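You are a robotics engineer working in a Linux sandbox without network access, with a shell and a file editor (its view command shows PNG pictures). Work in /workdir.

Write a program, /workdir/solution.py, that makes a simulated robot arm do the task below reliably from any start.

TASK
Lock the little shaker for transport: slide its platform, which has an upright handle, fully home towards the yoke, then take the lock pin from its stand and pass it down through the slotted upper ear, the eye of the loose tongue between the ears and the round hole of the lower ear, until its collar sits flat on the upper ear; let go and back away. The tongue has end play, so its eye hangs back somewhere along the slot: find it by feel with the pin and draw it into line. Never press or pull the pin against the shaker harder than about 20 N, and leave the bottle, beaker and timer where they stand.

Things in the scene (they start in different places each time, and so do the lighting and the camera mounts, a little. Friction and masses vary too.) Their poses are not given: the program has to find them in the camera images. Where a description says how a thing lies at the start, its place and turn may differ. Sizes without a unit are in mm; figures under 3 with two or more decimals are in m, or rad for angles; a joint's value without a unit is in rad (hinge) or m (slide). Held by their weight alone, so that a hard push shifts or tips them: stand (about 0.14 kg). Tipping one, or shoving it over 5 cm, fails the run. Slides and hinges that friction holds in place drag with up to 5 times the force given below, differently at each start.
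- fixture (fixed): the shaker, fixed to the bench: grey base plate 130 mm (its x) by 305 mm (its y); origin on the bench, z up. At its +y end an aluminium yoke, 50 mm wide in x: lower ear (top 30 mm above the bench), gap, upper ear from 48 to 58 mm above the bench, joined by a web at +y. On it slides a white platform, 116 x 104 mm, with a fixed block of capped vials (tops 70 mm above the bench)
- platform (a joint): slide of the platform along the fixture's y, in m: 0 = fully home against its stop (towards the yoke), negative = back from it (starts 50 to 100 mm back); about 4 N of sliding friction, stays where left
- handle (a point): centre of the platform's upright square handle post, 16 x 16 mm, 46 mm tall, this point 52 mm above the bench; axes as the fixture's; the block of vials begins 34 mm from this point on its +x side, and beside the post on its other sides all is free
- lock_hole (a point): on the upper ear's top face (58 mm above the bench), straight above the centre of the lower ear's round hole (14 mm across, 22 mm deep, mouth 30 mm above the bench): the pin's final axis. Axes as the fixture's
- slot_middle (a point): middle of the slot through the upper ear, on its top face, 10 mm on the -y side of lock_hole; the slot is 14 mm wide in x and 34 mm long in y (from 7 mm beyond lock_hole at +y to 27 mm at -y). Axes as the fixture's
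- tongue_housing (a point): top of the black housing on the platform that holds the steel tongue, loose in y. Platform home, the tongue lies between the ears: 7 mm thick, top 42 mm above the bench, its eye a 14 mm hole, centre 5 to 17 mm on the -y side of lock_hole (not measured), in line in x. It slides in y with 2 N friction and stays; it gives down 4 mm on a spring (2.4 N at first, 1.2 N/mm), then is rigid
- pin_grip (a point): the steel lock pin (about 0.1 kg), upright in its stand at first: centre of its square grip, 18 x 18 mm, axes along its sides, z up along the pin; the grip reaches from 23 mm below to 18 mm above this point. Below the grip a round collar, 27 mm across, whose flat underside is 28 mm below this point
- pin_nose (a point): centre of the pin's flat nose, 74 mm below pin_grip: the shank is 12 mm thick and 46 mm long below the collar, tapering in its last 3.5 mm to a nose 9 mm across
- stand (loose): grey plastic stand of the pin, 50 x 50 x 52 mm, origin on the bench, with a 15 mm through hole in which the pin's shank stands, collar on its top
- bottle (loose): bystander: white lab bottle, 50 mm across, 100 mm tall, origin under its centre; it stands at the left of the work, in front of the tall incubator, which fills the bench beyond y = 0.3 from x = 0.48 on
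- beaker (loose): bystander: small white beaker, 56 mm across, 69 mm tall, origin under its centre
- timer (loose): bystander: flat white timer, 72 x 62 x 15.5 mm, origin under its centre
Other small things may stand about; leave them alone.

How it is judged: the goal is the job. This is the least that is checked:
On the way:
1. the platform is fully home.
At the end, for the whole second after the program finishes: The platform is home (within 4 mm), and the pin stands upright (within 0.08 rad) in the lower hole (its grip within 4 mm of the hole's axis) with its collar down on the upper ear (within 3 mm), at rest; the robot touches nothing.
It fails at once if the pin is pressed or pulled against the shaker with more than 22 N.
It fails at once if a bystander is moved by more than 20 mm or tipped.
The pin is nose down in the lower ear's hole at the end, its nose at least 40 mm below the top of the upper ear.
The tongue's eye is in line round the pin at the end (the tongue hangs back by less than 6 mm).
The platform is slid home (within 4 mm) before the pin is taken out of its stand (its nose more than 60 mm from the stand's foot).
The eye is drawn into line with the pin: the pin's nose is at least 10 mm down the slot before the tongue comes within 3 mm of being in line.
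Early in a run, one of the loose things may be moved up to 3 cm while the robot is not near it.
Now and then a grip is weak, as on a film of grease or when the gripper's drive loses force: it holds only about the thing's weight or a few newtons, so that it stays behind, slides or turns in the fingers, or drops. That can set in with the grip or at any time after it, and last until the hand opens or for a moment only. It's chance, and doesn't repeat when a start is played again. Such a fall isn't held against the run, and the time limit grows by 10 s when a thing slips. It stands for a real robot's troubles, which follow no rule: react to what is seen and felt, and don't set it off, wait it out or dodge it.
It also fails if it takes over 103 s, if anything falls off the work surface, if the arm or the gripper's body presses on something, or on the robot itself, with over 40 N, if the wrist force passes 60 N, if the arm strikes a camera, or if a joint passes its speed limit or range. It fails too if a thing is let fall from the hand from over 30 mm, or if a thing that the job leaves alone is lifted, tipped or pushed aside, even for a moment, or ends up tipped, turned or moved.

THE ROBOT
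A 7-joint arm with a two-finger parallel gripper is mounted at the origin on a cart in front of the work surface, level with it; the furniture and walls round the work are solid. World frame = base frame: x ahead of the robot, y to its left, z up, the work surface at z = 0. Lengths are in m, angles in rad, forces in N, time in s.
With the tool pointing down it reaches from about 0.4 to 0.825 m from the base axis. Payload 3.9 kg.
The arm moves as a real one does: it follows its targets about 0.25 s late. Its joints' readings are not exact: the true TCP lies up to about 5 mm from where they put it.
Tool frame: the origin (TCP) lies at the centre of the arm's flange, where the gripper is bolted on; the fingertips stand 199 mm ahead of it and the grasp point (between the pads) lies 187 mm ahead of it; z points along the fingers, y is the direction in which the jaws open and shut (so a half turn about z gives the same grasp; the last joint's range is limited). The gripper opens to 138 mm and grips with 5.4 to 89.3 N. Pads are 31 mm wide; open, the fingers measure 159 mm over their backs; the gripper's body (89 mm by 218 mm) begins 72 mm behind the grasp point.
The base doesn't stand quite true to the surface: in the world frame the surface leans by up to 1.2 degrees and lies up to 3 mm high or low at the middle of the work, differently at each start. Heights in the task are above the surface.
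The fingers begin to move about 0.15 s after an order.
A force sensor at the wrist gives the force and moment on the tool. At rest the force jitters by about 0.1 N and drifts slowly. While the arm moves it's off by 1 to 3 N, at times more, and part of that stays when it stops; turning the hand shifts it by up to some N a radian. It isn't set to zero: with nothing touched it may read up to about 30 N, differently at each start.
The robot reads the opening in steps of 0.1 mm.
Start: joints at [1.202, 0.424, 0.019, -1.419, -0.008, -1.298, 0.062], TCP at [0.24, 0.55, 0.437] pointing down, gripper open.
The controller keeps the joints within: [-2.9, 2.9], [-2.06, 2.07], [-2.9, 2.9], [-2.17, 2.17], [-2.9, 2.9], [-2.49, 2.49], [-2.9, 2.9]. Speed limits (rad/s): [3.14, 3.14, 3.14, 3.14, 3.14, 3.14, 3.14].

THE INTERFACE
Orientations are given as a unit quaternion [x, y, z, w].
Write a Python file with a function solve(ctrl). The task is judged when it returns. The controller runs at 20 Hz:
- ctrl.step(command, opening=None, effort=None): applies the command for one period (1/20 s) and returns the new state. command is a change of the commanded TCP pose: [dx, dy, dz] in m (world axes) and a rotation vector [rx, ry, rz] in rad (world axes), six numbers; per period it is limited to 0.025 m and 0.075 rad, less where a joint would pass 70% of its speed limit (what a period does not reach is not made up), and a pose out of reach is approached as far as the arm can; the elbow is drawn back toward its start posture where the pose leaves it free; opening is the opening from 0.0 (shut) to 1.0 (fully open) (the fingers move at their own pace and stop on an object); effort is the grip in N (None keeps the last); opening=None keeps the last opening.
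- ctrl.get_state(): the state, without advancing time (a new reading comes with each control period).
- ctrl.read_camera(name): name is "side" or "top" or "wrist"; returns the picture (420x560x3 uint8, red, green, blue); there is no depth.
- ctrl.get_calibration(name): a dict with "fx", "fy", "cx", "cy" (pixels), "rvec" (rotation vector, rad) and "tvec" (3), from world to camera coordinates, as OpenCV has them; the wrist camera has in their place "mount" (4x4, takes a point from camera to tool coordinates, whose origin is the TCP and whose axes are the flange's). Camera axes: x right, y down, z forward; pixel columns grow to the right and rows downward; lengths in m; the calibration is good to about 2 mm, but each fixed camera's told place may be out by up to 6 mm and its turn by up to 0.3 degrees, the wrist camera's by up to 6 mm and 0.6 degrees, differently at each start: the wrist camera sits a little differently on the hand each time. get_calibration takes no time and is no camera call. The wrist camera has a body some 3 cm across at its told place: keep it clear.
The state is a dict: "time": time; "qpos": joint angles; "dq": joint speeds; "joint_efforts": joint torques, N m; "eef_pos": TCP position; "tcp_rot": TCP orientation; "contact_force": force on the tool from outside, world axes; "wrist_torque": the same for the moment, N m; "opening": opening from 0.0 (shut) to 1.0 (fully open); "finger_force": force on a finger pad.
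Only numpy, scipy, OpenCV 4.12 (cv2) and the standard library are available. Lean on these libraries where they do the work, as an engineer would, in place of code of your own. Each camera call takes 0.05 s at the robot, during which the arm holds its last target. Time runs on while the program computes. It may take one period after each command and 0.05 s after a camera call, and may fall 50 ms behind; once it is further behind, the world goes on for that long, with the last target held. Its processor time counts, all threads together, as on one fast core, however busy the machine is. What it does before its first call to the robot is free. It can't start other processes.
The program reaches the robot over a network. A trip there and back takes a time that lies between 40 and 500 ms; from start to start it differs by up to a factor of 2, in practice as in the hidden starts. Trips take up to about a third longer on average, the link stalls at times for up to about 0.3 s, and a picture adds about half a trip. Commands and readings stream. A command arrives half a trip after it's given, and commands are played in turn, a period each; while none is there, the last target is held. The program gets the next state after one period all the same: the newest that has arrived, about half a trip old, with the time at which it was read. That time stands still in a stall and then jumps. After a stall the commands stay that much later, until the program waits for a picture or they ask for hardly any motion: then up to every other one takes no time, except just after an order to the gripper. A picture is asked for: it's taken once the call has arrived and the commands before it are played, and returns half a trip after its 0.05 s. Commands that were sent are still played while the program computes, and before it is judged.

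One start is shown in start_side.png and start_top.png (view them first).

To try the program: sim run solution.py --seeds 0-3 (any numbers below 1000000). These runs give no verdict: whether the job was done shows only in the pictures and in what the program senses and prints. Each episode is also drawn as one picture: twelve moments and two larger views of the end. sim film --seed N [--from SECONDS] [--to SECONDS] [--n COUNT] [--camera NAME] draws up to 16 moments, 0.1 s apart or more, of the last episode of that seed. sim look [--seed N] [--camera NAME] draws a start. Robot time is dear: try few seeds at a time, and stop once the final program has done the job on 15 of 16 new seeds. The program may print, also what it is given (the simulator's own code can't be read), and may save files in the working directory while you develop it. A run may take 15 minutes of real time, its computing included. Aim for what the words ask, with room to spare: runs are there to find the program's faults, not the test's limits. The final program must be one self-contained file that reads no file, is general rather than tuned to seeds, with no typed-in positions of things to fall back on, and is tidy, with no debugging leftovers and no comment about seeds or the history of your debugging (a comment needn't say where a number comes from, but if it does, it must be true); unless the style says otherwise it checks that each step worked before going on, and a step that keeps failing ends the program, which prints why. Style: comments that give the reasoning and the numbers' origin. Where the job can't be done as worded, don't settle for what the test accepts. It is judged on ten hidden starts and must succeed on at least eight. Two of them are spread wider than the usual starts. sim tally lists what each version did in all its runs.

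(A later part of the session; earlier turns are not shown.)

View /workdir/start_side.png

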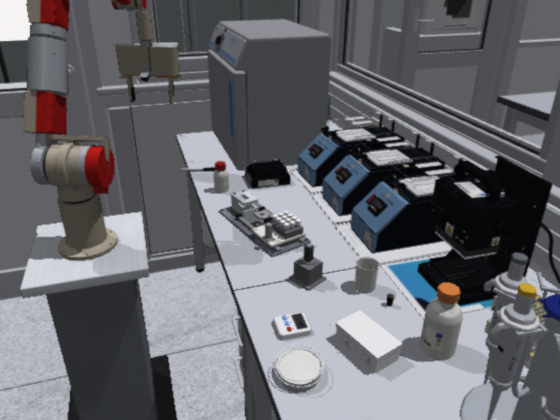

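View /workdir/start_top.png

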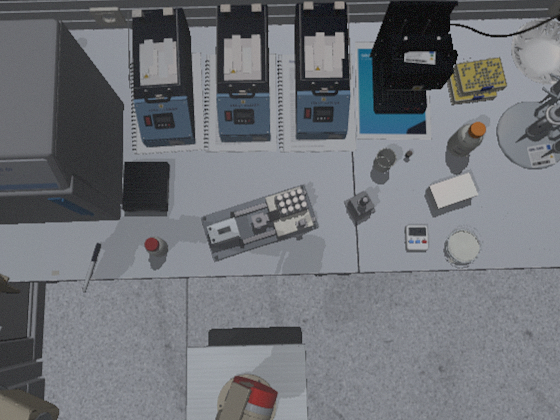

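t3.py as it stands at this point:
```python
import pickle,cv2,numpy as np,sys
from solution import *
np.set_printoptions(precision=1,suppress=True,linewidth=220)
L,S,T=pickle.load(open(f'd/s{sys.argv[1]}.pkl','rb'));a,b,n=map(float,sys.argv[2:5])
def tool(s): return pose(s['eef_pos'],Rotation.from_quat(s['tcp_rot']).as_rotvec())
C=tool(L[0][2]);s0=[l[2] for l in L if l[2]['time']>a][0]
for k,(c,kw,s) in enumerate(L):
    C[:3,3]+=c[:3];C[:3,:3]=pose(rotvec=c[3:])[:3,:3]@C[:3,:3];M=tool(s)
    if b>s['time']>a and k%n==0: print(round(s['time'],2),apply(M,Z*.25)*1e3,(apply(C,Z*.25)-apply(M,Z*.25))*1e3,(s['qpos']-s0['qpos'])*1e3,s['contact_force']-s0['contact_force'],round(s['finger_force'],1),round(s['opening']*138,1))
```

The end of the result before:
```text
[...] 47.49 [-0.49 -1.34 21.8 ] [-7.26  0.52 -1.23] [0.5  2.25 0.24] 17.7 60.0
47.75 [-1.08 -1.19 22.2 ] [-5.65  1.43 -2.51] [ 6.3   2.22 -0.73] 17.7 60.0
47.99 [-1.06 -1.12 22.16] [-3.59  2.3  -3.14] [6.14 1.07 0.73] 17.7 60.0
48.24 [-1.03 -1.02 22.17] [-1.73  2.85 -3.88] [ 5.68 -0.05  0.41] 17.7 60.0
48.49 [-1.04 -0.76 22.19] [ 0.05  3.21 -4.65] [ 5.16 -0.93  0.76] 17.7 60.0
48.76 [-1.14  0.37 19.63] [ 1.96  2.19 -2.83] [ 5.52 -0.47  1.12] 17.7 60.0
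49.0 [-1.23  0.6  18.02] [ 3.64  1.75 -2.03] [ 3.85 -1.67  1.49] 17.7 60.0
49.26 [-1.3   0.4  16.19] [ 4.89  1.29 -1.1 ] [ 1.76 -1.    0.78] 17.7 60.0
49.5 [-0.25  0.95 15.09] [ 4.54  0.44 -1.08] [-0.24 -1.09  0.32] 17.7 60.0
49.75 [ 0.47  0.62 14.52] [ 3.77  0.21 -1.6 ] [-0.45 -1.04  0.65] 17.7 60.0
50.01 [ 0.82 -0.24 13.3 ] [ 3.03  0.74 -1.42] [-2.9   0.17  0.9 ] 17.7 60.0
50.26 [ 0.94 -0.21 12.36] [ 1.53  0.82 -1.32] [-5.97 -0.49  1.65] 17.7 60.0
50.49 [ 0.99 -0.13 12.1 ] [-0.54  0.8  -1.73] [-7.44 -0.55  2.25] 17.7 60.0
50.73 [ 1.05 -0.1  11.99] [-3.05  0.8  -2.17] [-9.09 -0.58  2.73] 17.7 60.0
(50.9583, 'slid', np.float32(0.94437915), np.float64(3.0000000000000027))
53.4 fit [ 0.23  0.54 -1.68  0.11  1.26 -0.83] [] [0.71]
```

```bash
cd /workdir; cat > kin.py <<'E'
import pickle,numpy as np
from scipy.optimize import least_squares
from scipy.spatial.transform import Rotation as R
np.set_printoptions(precision=4,suppress=True,linewidth=220)
log,sh=pickle.load(open('/workdir/d/probe0.pkl','rb'))
S=[l[2] for l in log[::6]];Q=np.array([s['qpos'] for s in S]);P=np.array([s['eef_pos'] for s in S]);O=R.from_quat([s['tcp_rot'] for s in S])
AX=np.array([(0,0,1),(0,1,0),(0,0,1),(0,-1,0),(0,0,1),(0,-1,0),(0,0,1)],float)
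def fk(x,Q,AX):
    r=R.identity(len(Q));p=np.zeros((len(Q),3))
    for j in range(7):
        r=r*R.from_rotvec(np.outer(Q[:,j],AX[j]));p+=r.apply(x[3*j:3*j+3])
    return p,r*R.from_rotvec(x[21:24])
import itertools
best=[]
for sg in itertools.product((1,-1),repeat=3):
  for yaw in (0,np.pi,np.pi/2,-np.pi/2):
    A=AX.copy();A[2]*=sg[0];A[4]*=sg[1];A[6]*=sg[2]
    x=np.zeros(24);x[23]=yaw;best.append((abs((fk(x,Q,A)[1]*O.inv()).as_rotvec()).max(),sg,yaw,A))
best.sort(key=lambda b:b[0]);print([b[:3] for b in best[:3]]);A=best[0][3]
x0=np.zeros(24);x0[23]=best[0][2]
def res(x):
    p,r=fk(x,Q,A);return np.r_[(p-P).ravel(),(r*O.inv()).as_rotvec().ravel(),(x-x0)*1e-4]
o=least_squares(res,x0);print(o.x.reshape(-1,3),abs(o.fun).max());pickle.dump((o.x,A),open('d/kin.pkl','wb'))
E
python3 kin.py; python3 t3.py 1 31 42 4 | cut -c1-200
```

```text
[(np.float64(6.661710842247731e-16), (1, 1, 1), 3.141592653589793), (np.float64(0.3274719358815571), (1, -1, 1), 3.141592653589793), (np.float64(0.7715192160311248), (-1, 1, 1), 3.141592653589793)]
[[ 0.      0.0328  0.2339]
 [-0.      0.0328  0.2509]
 [ 0.     -0.0285  0.2509]
 [-0.     -0.0285  0.2031]
 [ 0.     -0.0207  0.2031]
 [ 0.     -0.0207  0.0721]
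 [ 0.      0.      0.0721]
 [-0.     -0.      3.1416]] 2.5094999955470644e-05
31.05 [495.1   5.   68. ] [-7.4  6.  -6.5] [0. 0. 0. 0. 0. 0. 0.] [0. 0. 0.] 60.0 17.7
31.23 [494.9   4.5  67.7] [-7.3  6.5 -6.3] [ 1.7  0.6 -3.4  0.   1.5  0.4 -1. ] [-0.1  0.   0.2] 60.0 17.7
31.45 [494.6   4.4  67.5] [-6.8  6.6 -7. ] [ 4.6  1.3 -7.2  0.   3.2  0.5 -3.2] [-0.3 -0.2  0.3] 60.0 17.7
31.66 [494.4   4.5  67.1] [-6.2  6.7 -7.5] [  7.5   2.2 -10.8   0.    4.8   1.   -4.8] [-0.2 -0.2  0.1] 60.0 17.7
31.86 [494.5   4.6  66.3] [-6.   6.6 -7.6] [ 10.1   3.9 -13.9   0.    6.1   2.7  -6.1] [-0.6 -0.2  0.3] 60.0 17.7
32.04 [494.6   4.7  65.4] [-5.9  6.5 -7.6] [ 12.2   5.9 -16.5   0.    7.3   4.3  -7.2] [-0.1  0.   0.2] 60.0 17.7
32.25 [494.8   4.8  64.4] [-6.   6.5 -7.5] [ 14.4   8.  -19.2   0.    8.6   6.2  -8.3] [-0.5 -0.2  0.2] 60.0 17.7
32.45 [495.1   4.8  63.5] [-6.2  6.4 -7.6] [ 16.4   9.9 -21.7   0.    9.7   8.2  -9.5] [-0.4  0.2  0.4] 60.0 17.7
32.64 [495.4   4.8  62.8] [-6.6  6.4 -7.7] [ 18.   11.5 -24.    0.   10.8  10.1 -10.5] [-0.3 -0.1  0.2] 60.0 17.7
32.85 [495.8   4.8  62. ] [-7.2  6.3 -7.9] [ 19.8  13.1 -26.3   0.1  11.9  12.3 -11.7] [-0.4 -0.   0.5] 60.0 17.7
33.04 [496.2   4.8  61.4] [-8.1  6.2 -8.1] [ 21.2  14.5 -28.3   0.1  12.9  14.3 -12.7] [-0.6 -0.1  0.5] 60.0 17.7
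33.25 [496.8   4.8  60.9] [-9.3  6.2 -8.5] [ 22.8  15.6 -30.4   0.1  13.9  16.7 -13.8] [-0.4 -0.2  0.7] 60.0 17.7
33.46 [497.6   4.8  60.6] [-10.9   6.   -9.1] [ 24.3  16.3 -32.5   0.1  14.9  19.3 -14.8] [-0.4 -0.1  0.3] 60.0 17.7
33.63 [498.2   4.7  59.9] [-12.5   6.1  -9.3] [ 25.6  16.6 -34.2  -1.5  15.7  23.8 -15.7] [-0.1 -0.3  0.6] 60.0 17.7
33.86 [495.1   4.5  58.1] [-10.1   6.4  -8.3] [ 27.1  16.8 -36.3  -7.2  16.7  25.8 -16.8] [-0.1  0.3  0.1] 60.0 17.7
34.05 [493.4   4.5  56.9] [-8.3  6.4 -8.1] [ 28.7  16.8 -38.  -10.9  17.6  28.  -17.4] [-0.  -0.3  0.1] 60.0 17.7
34.26 [493.3   4.5  56.2] [-7.4  6.5 -8.3] [ 30.1  16.9 -39.7 -13.2  18.4  31.7 -18.1] [ 0.  -0.2  0.8] 60.0 17.7
34.45 [493.5   4.6  55.1] [-7.1  6.5 -8.1] [ 31.1  18.9 -40.8 -13.6  19.   34.2 -18.6] [ 0.  -0.1  0.5] 60.0 17.7
34.66 [493.5   4.7  54. ] [-6.4  6.5 -7.9] [ 31.9  21.3 -41.8 -13.6  19.7  35.2 -19.1] [ 0.3 -0.1  0.7] 60.0 17.7
34.85 [493.4   4.7  52.9] [-5.8  6.5 -7.8] [ 32.7  23.5 -42.6 -13.5  20.2  36.2 -19.5] [ 0.4 -0.2  0.3] 60.0 17.7
35.05 [493.4   4.8  51.8] [-5.1  6.5 -7.6] [ 33.4  25.8 -43.5 -13.5  20.8  37.3 -19.9] [ 0.5 -0.2  0.4] 60.0 17.7
35.22 [493.4   4.8  50.9] [-4.5  6.5 -7.5] [ 33.9  27.7 -44.2 -13.5  21.2  38.4 -20.3] [ 0.1 -0.   0.7] 60.0 17.7
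35.45 [493.4   4.7  49.5] [-4.   6.7 -7.1] [ 34.4  30.4 -45.  -13.6  21.7  40.  -20.8] [-0.3  0.   0.7] 60.0 17.7
35.64 [493.6   4.7  48.7] [-3.6  6.7 -7.2] [ 34.7  32.7 -45.6 -12.6  22.2  40.  -21.2] [-0.4 -0.2  0.4] 60.0 17.7
35.84 [495.6   4.9  48.5] [-5.5  6.5 -7.9] [ 35.1  34.9 -46.1  -9.9  22.6  41.7 -21.6] [-0.4  0.2  0.4] 60.0 17.7
36.05 [495.5   4.9  47.7] [-5.9  6.4 -8. ] [ 35.5  37.1 -46.7  -8.8  23.   40.9 -22. ] [-0.5 -0.   0.7] 60.0 17.7
36.25 [495.8   4.7  47. ] [-6.7  6.5 -8.1] [ 35.8  38.4 -47.6  -9.2  23.4  43.  -22.5] [-2.6 -0.3  0.7] 60.0 17.7
36.45 [496.1   4.2  46.5] [-8.   6.9 -8.3] [ 35.3  39.2 -48.4  -9.7  24.   45.1 -23.1] [-4.5 -0.6  1.1] 60.0 17.7
36.64 [496.6   2.8  46.1] [-9.9  8.5 -8.6] [ 32.9  39.6 -49.1 -10.   24.6  47.3 -23.7] [-5.6 -0.7  0.3] 60.0 17.7
36.85 [497.3   0.3  46.1] [-12.4  11.6  -9.1] [ 29.4  39.6 -50.6 -10.4  24.7  50.  -24.2] [-5.3 -1.2  1.2] 60.0 17.7
37.04 [497.1   0.5  44.9] [-13.9  12.5  -8.5] [ 31.3  39.5 -51.7 -14.3  24.5  56.  -24.2] [-3.6 -2.1  1.1] 60.0 17.7
37.25 [495.8   4.3  43. ] [-13.7   9.6  -7.4] [ 38.5  39.2 -51.6 -21.   25.7  63.6 -24.2] [-0.8 -0.9  2.9] 60.0 17.7
37.45 [494.8   6.9  41.8] [-13.1   6.7  -6.9] [ 44.3  37.6 -52.1 -27.5  26.2  71.3 -21.6] [ 0.5 -0.4  3.8] 60.0 17.7
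37.65 [492.6   7.9  41.7] [-10.6   4.8  -7.5] [ 47.1  34.9 -53.1 -32.1  27.   72.4 -20.3] [ 0.9 -0.   3.4] 60.0 17.7
37.86 [491.3  11.5  40.9] [-8.3 -0.1 -7.6] [ 54.3  34.9 -53.2 -34.4  27.7  73.3 -20.6] [ 2.7  0.4 -0. ] 60.0 17.7
38.06 [491.4  10.7  41.1] [-6.8 -1.2 -8.5] [ 52.7  34.8 -53.6 -34.3  28.3  73.4 -22.3] [ 3.4  2.5 -0.1] 60.0 17.7
38.25 [492.    8.3  41.1] [-5.6 -0.  -9.2] [ 46.4  34.7 -53.3 -33.9  30.3  74.1 -25.8] [5.4 4.2 0.9] 60.0 17.7
38.46 [492.2   7.5  41.1] [-3.8  0.5 -9.8] [ 42.8  34.7 -52.9 -33.6  32.7  74.2 -29.7] [5.3 6.3 2.3] 60.0 17.7
38.64 [492.2   7.4  40.3] [-2.2  1.5 -9.3] [ 41.3  37.1 -52.7 -32.4  34.2  73.7 -32. ] [4.5 7.9 4.6] 60.0 17.7
38.85 [492.3   7.3  39.4] [-0.9  2.8 -8.8] [ 40.6  40.8 -52.6 -29.1  35.   70.3 -32.9] [3.  8.2 5.5] 60.1 17.7
38.92 [492.3   7.3  39.2] [-0.1  3.8 -8.8] [ 40.6  41.9 -52.6 -28.1  35.   69.2 -32.9] [2.1 8.4 5.6] 60.1 17.7
39.25 [492.4   7.3  38.2] [-0.1  4.2 -8. ] [ 40.6  46.3 -52.7 -24.3  35.1  65.1 -31.7] [0.4 8.6 6.4] 60.1 17.7
39.45 [492.5   7.4  38. ] [ 0.4  5.6 -8. ] [ 40.6  47.4 -52.6 -23.3  35.2  64.2 -30.4] [-0.3  8.9  6.3] 60.1 17.7
39.64 [492.6   7.5  37.8] [ 0.7  6.9 -8.1] [ 40.9  48.3 -52.7 -22.6  35.1  63.7 -29.2] [-0.2  8.4  6.3] 60.1 17.7
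39.85 [492.6   7.9  37.3] [ 1.   7.8 -8. ] [ 42.3  49.6 -52.9 -22.1  34.5  63.8 -26.8] [-0.5  6.8  4.9] 60.0 17.7
40.05 [492.4   8.5  36.3] [ 1.5  7.4 -7.3] [ 44.1  51.5 -53.1 -22.3  34.1  64.3 -24.4] [0.5 5.2 0.6] 60.0 17.7
40.25 [492.9   8.8  35.8] [ 1.7  6.8 -7.4] [ 45.5  54.4 -53.5 -19.5  33.2  62.5 -21.2] [-0.5  3.3  1. ] 60.0 17.7
40.46 [493.9   9.1  34.7] [ 0.9  5.7 -7. ] [ 46.9  59.6 -53.4 -14.9  31.6  59.7 -19.4] [-3.9  3.6  1.5] 60.0 17.7
40.64 [494.1   9.2  33.6] [ 0.   4.9 -6.6] [ 47.1  62.3 -53.4 -14.   31.6  60.  -19.4] [-4.6  3.9  1.6] 60.0 17.7
40.84 [494.1   9.2  32.9] [-0.8  4.5 -6.4] [ 47.2  63.8 -53.4 -13.9  31.6  60.7 -19.4] [-5.1  4.2  1.7] 60.0 17.7
41.05 [494.1   9.2  32.7] [-1.9  4.2 -6.7] [ 47.1  64.  -53.4 -14.1  31.7  61.2 -21. ] [-5.8  4.2  2.1] 60.0 17.7
41.26 [494.2   9.2  32.7] [-3.1  3.8 -7.1] [ 47.2  64.  -53.4 -14.3  31.7  61.8 -22.1] [-6.7  4.   2.3] 60.0 17.7
41.45 [494.3   9.2  32.6] [-4.6  3.5 -7.5] [ 47.2  64.  -53.4 -14.5  31.8  62.3 -22.9] [-7.8  4.   2.8] 60.0 17.7
41.66 [494.3   9.2  32.2] [-5.8  3.3 -7.4] [ 47.2  64.  -53.4 -15.7  31.8  64.3 -23.8] [-7.9  4.3  2.1] 60.0 17.7
41.85 [494.2   9.2  31.4] [-7.3  3.1 -7. ] [ 47.2  64.  -53.4 -18.2  31.8  68.3 -24.5] [-6.9  4.1  2.6] 60.0 17.7
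```

```bash
cd /workdir; cat > t4.py <<'E'
import pickle,numpy as np,sys
np.set_printoptions(precision=1,suppress=True,linewidth=250)
L,S,T=pickle.load(open(f'd/s{sys.argv[1]}.pkl','rb'));a,b,n=map(float,sys.argv[2:5])
s0=[l[2] for l in L if l[2]['time']>a][0];print(np.round(s0['qpos']*1e3),s0['joint_efforts']);C=np.zeros(6)
for k,(c,kw,s) in enumerate(L):
    if b>s['time']>a:
        C+=c
        if k%n==0: print('%.2f'%s['time'],C[:3]*1e3,(s['qpos']-s0['qpos'])*1e3,s['joint_efforts']-s0['joint_efforts'],s['contact_force']-s0['contact_force'],(s['wrist_torque']-s0['wrist_torque'])*4)
E
python3 t4.py 1 35 39 2;python3 t4.py 1 42 45 2
```

```text
[  109.   380.   -46. -1870.    26.  -907.  -223.] [  2.  -14.9  -4.8   9.3   0.2   0.5  -0.1]
35.05 [ 0.2  0.  -0.2] [0. 0. 0. 0. 0. 0. 0.] [0. 0. 0. 0. 0. 0. 0.] [0. 0. 0.] [0. 0. 0.]
35.13 [ 0.5  0.  -0.7] [ 0.3  1.  -0.3 -0.   0.2  0.5 -0.2] [-0.1 -0.1  0.1  1.1 -0.1  0.1 -0. ] [-0.2  0.3  0.2] [ 0.   0.1 -0. ]
35.22 [ 0.8  0.  -1.1] [ 0.5  1.9 -0.7 -0.   0.4  1.1 -0.4] [ 0.  -0.1  0.   2.3 -0.   0.   0. ] [-0.4  0.2  0.2] [-0.1  0.1  0. ]
35.35 [ 1.1  0.1 -1.6] [ 0.8  3.5 -1.1 -0.   0.7  2.  -0.7] [ 0.1 -0.1  0.1  4.5 -0.   0.1 -0.1] [-0.4  0.2 -0. ] [-0.   0.3 -0. ]
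35.45 [ 1.4  0.1 -2. ] [ 1.   4.6 -1.5 -0.1  1.   2.7 -0.9] [-0.  -0.1  0.1  6.4 -0.   0.1 -0. ] [-0.8  0.2  0.3] [-0.1  0.3 -0. ]
35.52 [ 1.6  0.1 -2.5] [ 1.1  5.4 -1.7 -0.1  1.1  3.1 -1. ] [ 0.1 -0.3  0.2  7.7 -0.1  0.1 -0. ] [-0.5 -0.1  0.1] [-0.1  0.4 -0. ]
35.64 [ 1.9  0.1 -3. ] [ 1.3  6.9 -2.1  0.9  1.4  2.7 -1.3] [ 0.1 -0.5  0.1  7.7 -0.   0.2 -0.1] [-0.9 -0.   0. ] [-0.1  0.6 -0. ]
35.73 [ 2.1  0.1 -3.4] [ 1.5  7.9 -2.3  2.6  1.6  4.3 -1.5] [ 0.1 -0.3  0.1  7.6 -0.1  0.2 -0. ] [-0.8 -0.   0.1] [-0.1  0.4 -0. ]
35.84 [ 1.9  0.1 -3.8] [ 1.7  9.1 -2.6  3.6  1.8  4.3 -1.7] [ 0.  -0.4  0.1  7.9 -0.   0.3  0. ] [-0.9  0.4  0. ] [-0.2  0.7  0. ]
35.95 [ 1.7  0.1 -4.3] [ 1.9 10.3 -2.9  4.4  2.   3.6 -1.9] [ 0.1 -0.5  0.1  7.8 -0.   0.3 -0. ] [-1.1  0.1  0.5] [-0.2  0.7  0. ]
36.05 [ 1.5 -0.  -4.7] [ 2.1 11.3 -3.1  4.7  2.3  3.5 -2.1] [ 0.1 -0.5  0.1  7.7 -0.   0.3  0.1] [-1.   0.2  0.3] [-0.2  0.7 -0. ]
36.15 [ 1.3 -0.1 -5.2] [ 2.3 12.1 -3.5  4.5  2.4  4.6 -2.3] [ 0.1 -0.5  0.2  7.5  0.   0.6  0. ] [-1.9  0.  -0. ] [-0.4  1.5 -0. ]
36.25 [ 1.  -0.1 -5.6] [ 2.4 12.6 -4.1  4.3  2.6  5.6 -2.6] [ 0.2 -0.7  0.4  6.6  0.   1.  -0.1] [-3.  -0.1  0.3] [-0.5  2.5  0. ]
36.33 [ 0.6 -0.2 -5.9] [ 2.5 13.  -4.5  4.1  2.8  6.5 -2.8] [ 0.3 -0.6  0.6  5.6  0.   1.5 -0. ] [-3.8 -0.4  0.4] [-0.7  3.4  0. ]
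36.45 [ 0.  -0.2 -6.3] [ 1.9 13.4 -4.9  3.8  3.2  7.8 -3.2] [ 0.3 -0.9  0.6  3.7 -0.1  2.1  0.1] [-4.9 -0.5  0.7] [-0.6  4.7 -0. ]
36.53 [-0.6 -0.2 -6.6] [ 1.1 13.6 -5.2  3.6  3.5  8.8 -3.5] [ 0.2 -1.1  0.6  2.  -0.1  2.4 -0.1] [-5.5 -0.2  0.1] [-0.6  5.4  0. ]
36.64 [-1.4 -0.  -6.9] [-0.5 13.9 -5.6  3.5  3.9 10.  -3.8] [ 0.4 -1.2  0.7  0.1 -0.1  2.6 -0.1] [-6.1 -0.5 -0.1] [-0.6  6.   0. ]
36.75 [-2.2  0.2 -7.2] [-2.7 13.8 -6.1  3.4  4.1 11.1 -4.1] [ 0.3 -1.9  0.7 -1.7 -0.1  2.7  0.1] [-6.  -0.4  0.1] [-0.7  6.2  0. ]
36.85 [-3.1  0.6 -7.5] [-4.  13.8 -7.1  3.1  4.  12.6 -4.3] [ 1.6 -3.1  1.3 -2.3 -0.   2.7  0. ] [-5.8 -1.   0.8] [-1.3  6.  -0. ]
36.95 [-4.1  1.2 -7.8] [-3.3 13.8 -7.7  1.4  3.9 15.4 -4.3] [ 0.8 -4.7  1.2 -2.5  0.1  2.2 -0.1] [-5.  -1.4  0.8] [-1.4  5.  -0. ]
37.04 [-4.9  1.7 -8.1] [-2.1 13.8 -8.2 -0.8  3.8 18.7 -4.3] [ 1.3 -7.7  1.5 -3.1  0.3  1.8 -0. ] [-4.1 -1.9  0.7] [-1.6  4.1  0. ]
37.15 [-5.6  2.3 -8.4] [ 1.4 13.7 -8.1 -4.7  4.7 23.4 -4.3] [  0.4 -12.3   1.1  -3.8   0.1   1.1   0.1] [-2.1 -0.6 -0.3] [-0.9  2.5 -0. ]
37.25 [-6.   2.6 -8.8] [ 5.  13.4 -8.1 -7.5  4.9 26.3 -4.3] [  0.5 -17.4   0.6  -5.2   0.1   0.5   0.3] [-1.3 -0.7  2.5] [-0.9  1.2  0. ]
37.35 [-6.3  2.6 -9.2] [  8.4  13.3  -8.  -10.6   5.   29.7  -2.9] [  0.  -20.5  -0.   -5.8   0.3   0.1   0.3] [-0.2  0.   2.9] [-0.6  0.3 -0. ]
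37.45 [-6.4  2.3 -9.6] [ 10.8  11.8  -8.6 -14.    5.4  34.   -1.7] [  0.1 -20.1   0.4  -5.8   0.2  -0.3   0.3] [-0.  -0.2  3.4] [-0.7  0.4 -0. ]
37.54 [-6.4  1.8 -9.9] [ 12.4  10.3  -9.3 -16.3   5.8  35.4  -0.9] [  0.1 -19.9   0.4  -6.1   0.2  -1.    0.2] [ 0.4 -0.   3. ] [-0.5 -0.   0. ]
37.65 [ -6.2   1.4 -10.3] [ 13.7   9.1  -9.6 -18.6   6.2  35.1  -0.4] [  0.  -20.    0.2  -6.2   0.1  -1.4   0.3] [0.4 0.2 2.9] [-0.2 -0.1 -0. ]
37.74 [ -5.7   0.8 -10.7] [ 16.    9.2  -9.5 -20.    7.   36.1  -0.7] [ -0.2 -21.3  -0.5  -6.1  -0.2  -2.    0.2] [ 2.1  0.7 -0.9] [ 0.2 -1.9 -0.1]
37.86 [ -5.1   0.1 -11.1] [ 20.9   9.1  -9.7 -20.9   7.   36.   -0.7] [ -4.3 -20.7  -0.4  -6.3  -0.2  -2.4   0.2] [ 2.2  0.6 -0.5] [ 0.2 -2.2 -0. ]
37.95 [ -4.3  -0.9 -11.5] [ 22.4   9.  -10.3 -20.9   7.1  35.6  -0.9] [ -4.7 -18.9  -1.   -6.6  -0.2  -2.5  -0.1] [2.  1.4 0.7] [ 0.7 -2.6 -0. ]
38.06 [ -3.5  -1.8 -11.9] [ 19.3   9.  -10.1 -20.8   7.5  36.   -2.4] [ -5.6 -15.   -1.7  -6.3  -0.2  -3.   -0.1] [ 2.9  2.6 -0.5] [ 1.8 -3.3 -0. ]
38.15 [ -2.6  -2.5 -12.2] [ 15.9   9.  -10.1 -20.5   7.6  36.6  -4. ] [ -5.4 -10.3  -2.3  -5.3  -0.3  -3.2   0.1] [ 4.1  2.8 -0.1] [ 2.2 -4.3  0. ]
38.25 [ -1.7  -2.9 -12.5] [ 12.9   8.9  -9.7 -20.4   9.5  36.8  -5.9] [-6.5 -5.2 -2.9 -3.6 -0.8 -3.3 -0. ] [4.9 4.4 0.5] [ 4.2 -4.4 -0.1]
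38.33 [ -0.7  -3.2 -12.8] [ 11.4   8.9  -9.7 -20.3  10.2  37.   -7.3] [-6.7 -1.9 -2.9 -2.4 -0.8 -3.2 -0. ] [5.  4.3 0.7] [ 4.6 -4.8 -0.2]
38.46 [  0.2  -3.2 -13.1] [  9.4   8.9  -9.4 -20.1  12.   36.9  -9.8] [-7.7  1.8 -3.   0.4 -1.3 -3.2 -0.1] [4.8 6.4 1.9] [ 6.6 -4.7 -0.1]
38.54 [  1.1  -3.  -13.3] [  8.6   9.8  -9.3 -19.9  12.7  37.  -11.1] [-8.1  2.3 -3.   2.2 -1.4 -3.2  0. ] [5.3 7.4 3.7] [ 7.5 -4.7 -0.2]
38.64 [  2.   -2.5 -13.5] [  7.9  11.4  -9.2 -18.9  13.5  36.3 -12.1] [-8.5  2.3 -2.9  2.4 -1.5 -3.3 -0.1] [4.  8.1 4.2] [ 8.3 -3.6 -0.1]
38.75 [  2.7  -1.8 -13.7] [  7.3  13.3  -9.1 -17.2  14.1  34.6 -12.8] [-8.8  2.2 -2.7  2.8 -1.6 -2.7  0. ] [3.2 8.5 5. ] [ 8.7 -2.8 -0.2]
38.85 [  3.3  -1.2 -13.8] [  7.2  15.   -9.1 -15.6  14.3  32.9 -13. ] [-8.9  2.1 -2.4  3.3 -1.6 -2.4 -0.1] [2.5 8.4 5.1] [ 8.8 -2.1 -0.2]
38.92 [  3.8  -0.5 -14. ] [  7.2  16.2  -9.1 -14.6  14.3  31.9 -13. ] [-8.4  2.1 -2.2  3.7 -1.7 -2.2 -0. ] [1.6 8.5 5.2] [ 8.7 -1.6 -0.1]
38.92 [  4.1  -0.1 -14.1] [  7.2  16.2  -9.1 -14.6  14.3  31.9 -13. ] [-8.4  2.1 -2.2  3.7 -1.7 -2.2 -0. ] [1.6 8.5 5.2] [ 8.7 -1.6 -0.1]
38.92 [  4.1  -0.1 -14.1] [  7.2  16.2  -9.1 -14.6  14.3  31.9 -13. ] [-8.4  2.1 -2.2  3.7 -1.7 -2.2 -0. ] [1.6 8.5 5.2] [ 8.7 -1.6 -0.1]
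[  122.   417.   -56. -1876.    37.  -874.  -228.] [ -2.1 -29.4  -7.5   5.6  -2.3   3.7  -0.2]
42.04 [-0.3  0.   2.9] [ 0.  -0.1  0.  -0.2 -0.   0.3 -0.1] [ 0.  -0.7 -0.1 -0.4 -0.  -0.   0. ] [-0.1  0.2  1.5] [0.1 0.  0.1]
42.45 [-0.5  0.4  4.7] [ 0.1 -2.6 -0.4 -4.2  0.4  5.3 -3.3] [ 1.1 -6.6 -0.7 -0.6  0.2 -1.6  0.1] [ 2.8  0.9 -4. ] [ 1. -3.  0.]
42.55 [-0.9  1.1  5.2] [ 0.1 -2.8 -0.4 -4.4  0.4  5.5 -3.4] [ 1.1 -7.6 -0.7 -0.4  0.  -2.1  0. ] [ 3.2  1.  -5.9] [ 0.9 -3.3  0.1]
42.65 [-1.1  1.9  5.7] [ 0.1 -3.1 -0.5 -4.7  0.4  5.6 -3.4] [ 1.7 -9.2 -0.7  0.4  0.1 -2.9  0.1] [ 3.2  0.6 -8.8] [ 0.6 -3.5  0.1]
42.76 [-1.4  2.7  6. ] [ 0.3 -3.9 -0.8 -4.9  0.3  5.4 -3.4] [ 2.  -9.9 -0.5  0.7  0.  -3.6  0.2] [ 2.8  0.  -9.9] [ 0.2 -3.1  0. ]
42.86 [-1.6  3.3  6.3] [ 1.  -5.  -1.2 -4.8  0.   4.7 -3.4] [ 2.3 -9.7 -0.1  0.6  0.1 -3.5  0.4] [  3.   -0.8 -10.1] [-0.5 -3.6  0. ]
42.93 [-2.2  4.4  6.6] [ 1.7 -5.9 -1.6 -4.8 -0.2  4.1 -2.5] [ 2.5 -9.5  0.3  0.7 -0.  -3.6  0.3] [  3.4  -1.3 -10. ] [-1.1 -3.9  0.1]
43.05 [-2.8  5.5  6.9] [ 2.9 -8.  -2.5 -5.3 -0.6  4.2  0. ] [ 2.8 -9.8  0.6  0.  -0.2 -3.5  0.3] [ 4.3 -2.2 -9.7] [-1.9 -4.5  0.1]
43.16 [-3.3  6.6  7. ] [  4.3 -12.1  -3.8  -7.4  -1.    4.8   2.5] [ 3.2 -8.7  1.1 -0.6 -0.1 -3.4  0.2] [ 5.1 -2.5 -9.2] [-2.6 -5.6  0.1]
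43.24 [-3.6  7.7  6.7] [  5.7 -15.1  -4.5  -8.9  -2.2   5.3   4.5] [ 3.3 -8.2  1.5 -0.9  0.1 -3.3  0.3] [ 5.7 -3.  -9.4] [-3.2 -6.4  0.1]
43.35 [-3.9  8.9  6.3] [  7.6 -18.3  -5.4 -10.8  -3.6   5.7   7. ] [ 3.9 -7.7  2.3 -1.4  0.7 -3.2  0.3] [ 6.5 -4.4 -8.9] [-4.5 -7.   0.1]
43.45 [-4.  10.1  5.9] [  9.6 -20.2  -5.8 -12.8  -4.    6.2   9.5] [ 4.3 -7.5  2.9 -1.2  1.  -3.3  0.3] [ 6.5 -4.7 -9.3] [-5.1 -6.9  0.2]
43.55 [-4.1 11.4  5.4] [ 12.2 -21.1  -5.8 -14.4  -4.1   8.3  11.9] [ 4.2 -7.6  3.5 -1.2  1.3 -3.1  0.3] [ 6.6 -5.1 -9.1] [-5.4 -7.1  0.2]
43.66 [-4.2 12.6  5. ] [ 13.8 -21.5  -5.9 -15.9  -4.5  12.4  14.6] [ 4.4 -7.5  4.3 -1.5  1.8 -3.5  0.3] [ 7.1 -6.4 -8.9] [-6.5 -7.1  0.1]
43.75 [-4.6 13.7  4.5] [ 12.5 -21.5  -5.8 -17.   -4.1  12.6  16.8] [ 4.4 -6.7  5.  -1.3  2.2 -3.9  0.4] [ 6.8 -5.6 -9.1] [-5.4 -7.2  0.2]
43.83 [-4.6 14.9  4.1] [ 12.  -21.5  -5.8 -17.5  -4.1  12.9  18.7] [ 4.3 -5.6  5.8 -1.6  2.5 -4.   0.3] [ 7.8 -5.2 -9. ] [-5.1 -7.4  0.2]
43.95 [-4.7 16.2  3.7] [ 16.  -21.6  -6.  -18.   -4.8  13.4  21.8] [ 4.9 -3.8  7.  -2.1  3.  -4.3  0.3] [ 8.5 -7.  -8.5] [-6.9 -8.4  0.2]
44.05 [-4.8 17.2  3.3] [ 20.6 -21.6  -6.  -19.   -3.7  13.5  24.2] [ 5.1 -2.   8.  -2.2  3.  -4.2  0.3] [ 8.1 -6.5 -8.2] [-6.8 -8.6  0.2]
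44.15 [-4.7 18.   2.9] [ 24.9 -21.6  -6.  -19.9  -2.9  13.5  26.7] [ 5.   0.5  9.3 -2.2  3.  -4.   0.4] [ 8.4 -6.6 -8.4] [-6.8 -8.7  0.2]
44.25 [-4.6 18.4  2.6] [ 28.5 -21.6  -6.  -20.7  -2.4  13.5  29.1] [ 4.9  3.4 10.4 -2.3  2.9 -3.5  0.2] [ 8.1 -6.5 -8.9] [-6.7 -8.7  0.2]
44.35 [-3.6 15.4  2.4] [ 31.2 -21.5  -5.5 -21.5  -5.1  14.1  31.6] [ 5.3  6.9 10.3 -2.2  3.2 -3.6  0.4] [ 8.3 -7.  -8.8] [-7.2 -8.5  0.2]
44.46 [-3.3 15.1  2. ] [ 33.2 -21.6  -5.1 -22.1  -8.8  15.1  33.4] [ 5.9 11.6 10.8 -2.1  3.7 -3.5  0.3] [ 8.1 -8.3 -8.5] [-8.6 -8.4  0.2]
44.54 [-2.9 14.6  1.6] [ 33.7 -21.6  -6.9 -22.2  -6.4  15.7  34. ] [ 4.4 15.4 10.8 -1.5  3.4 -3.4  0.3] [ 8.  -8.2 -8.5] [-8.3 -8.3  0.2]
44.64 [-2.6 14.1  1.2] [ 33.7 -19.9  -7.9 -22.1  -4.5  16.7  33.8] [ 1.2 14.5 10.8 -0.4  3.5 -3.6 -0. ] [ 8.6 -8.1 -8.8] [-8.4 -8.6  0.1]
44.74 [-2.2 13.6  0.9] [ 33.  -17.7  -7.9 -22.   -3.2  17.5  31.5] [ 1.3 14.6 10.8  0.9  3.4 -3.6  0. ] [ 8.7 -8.2 -8.9] [-8.4 -9.1  0.2]
44.85 [-1.8 13.   0.5] [ 31.5 -15.5  -6.9 -21.9  -2.3  18.3  29.5] [ 1.4 14.5 10.9  2.4  3.5 -3.8  0. ] [ 9.4 -8.7 -8.5] [-8.5 -9.4  0.2]
44.96 [-1.3 12.4  0.2] [ 29.8 -13.7  -5.7 -21.8  -1.5  18.9  27.8] [ 1.3 14.5 10.7  4.5  3.5 -3.7  0. ] [ 9.5 -8.5 -8.3] [-8.3 -9.7  0.2]
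```

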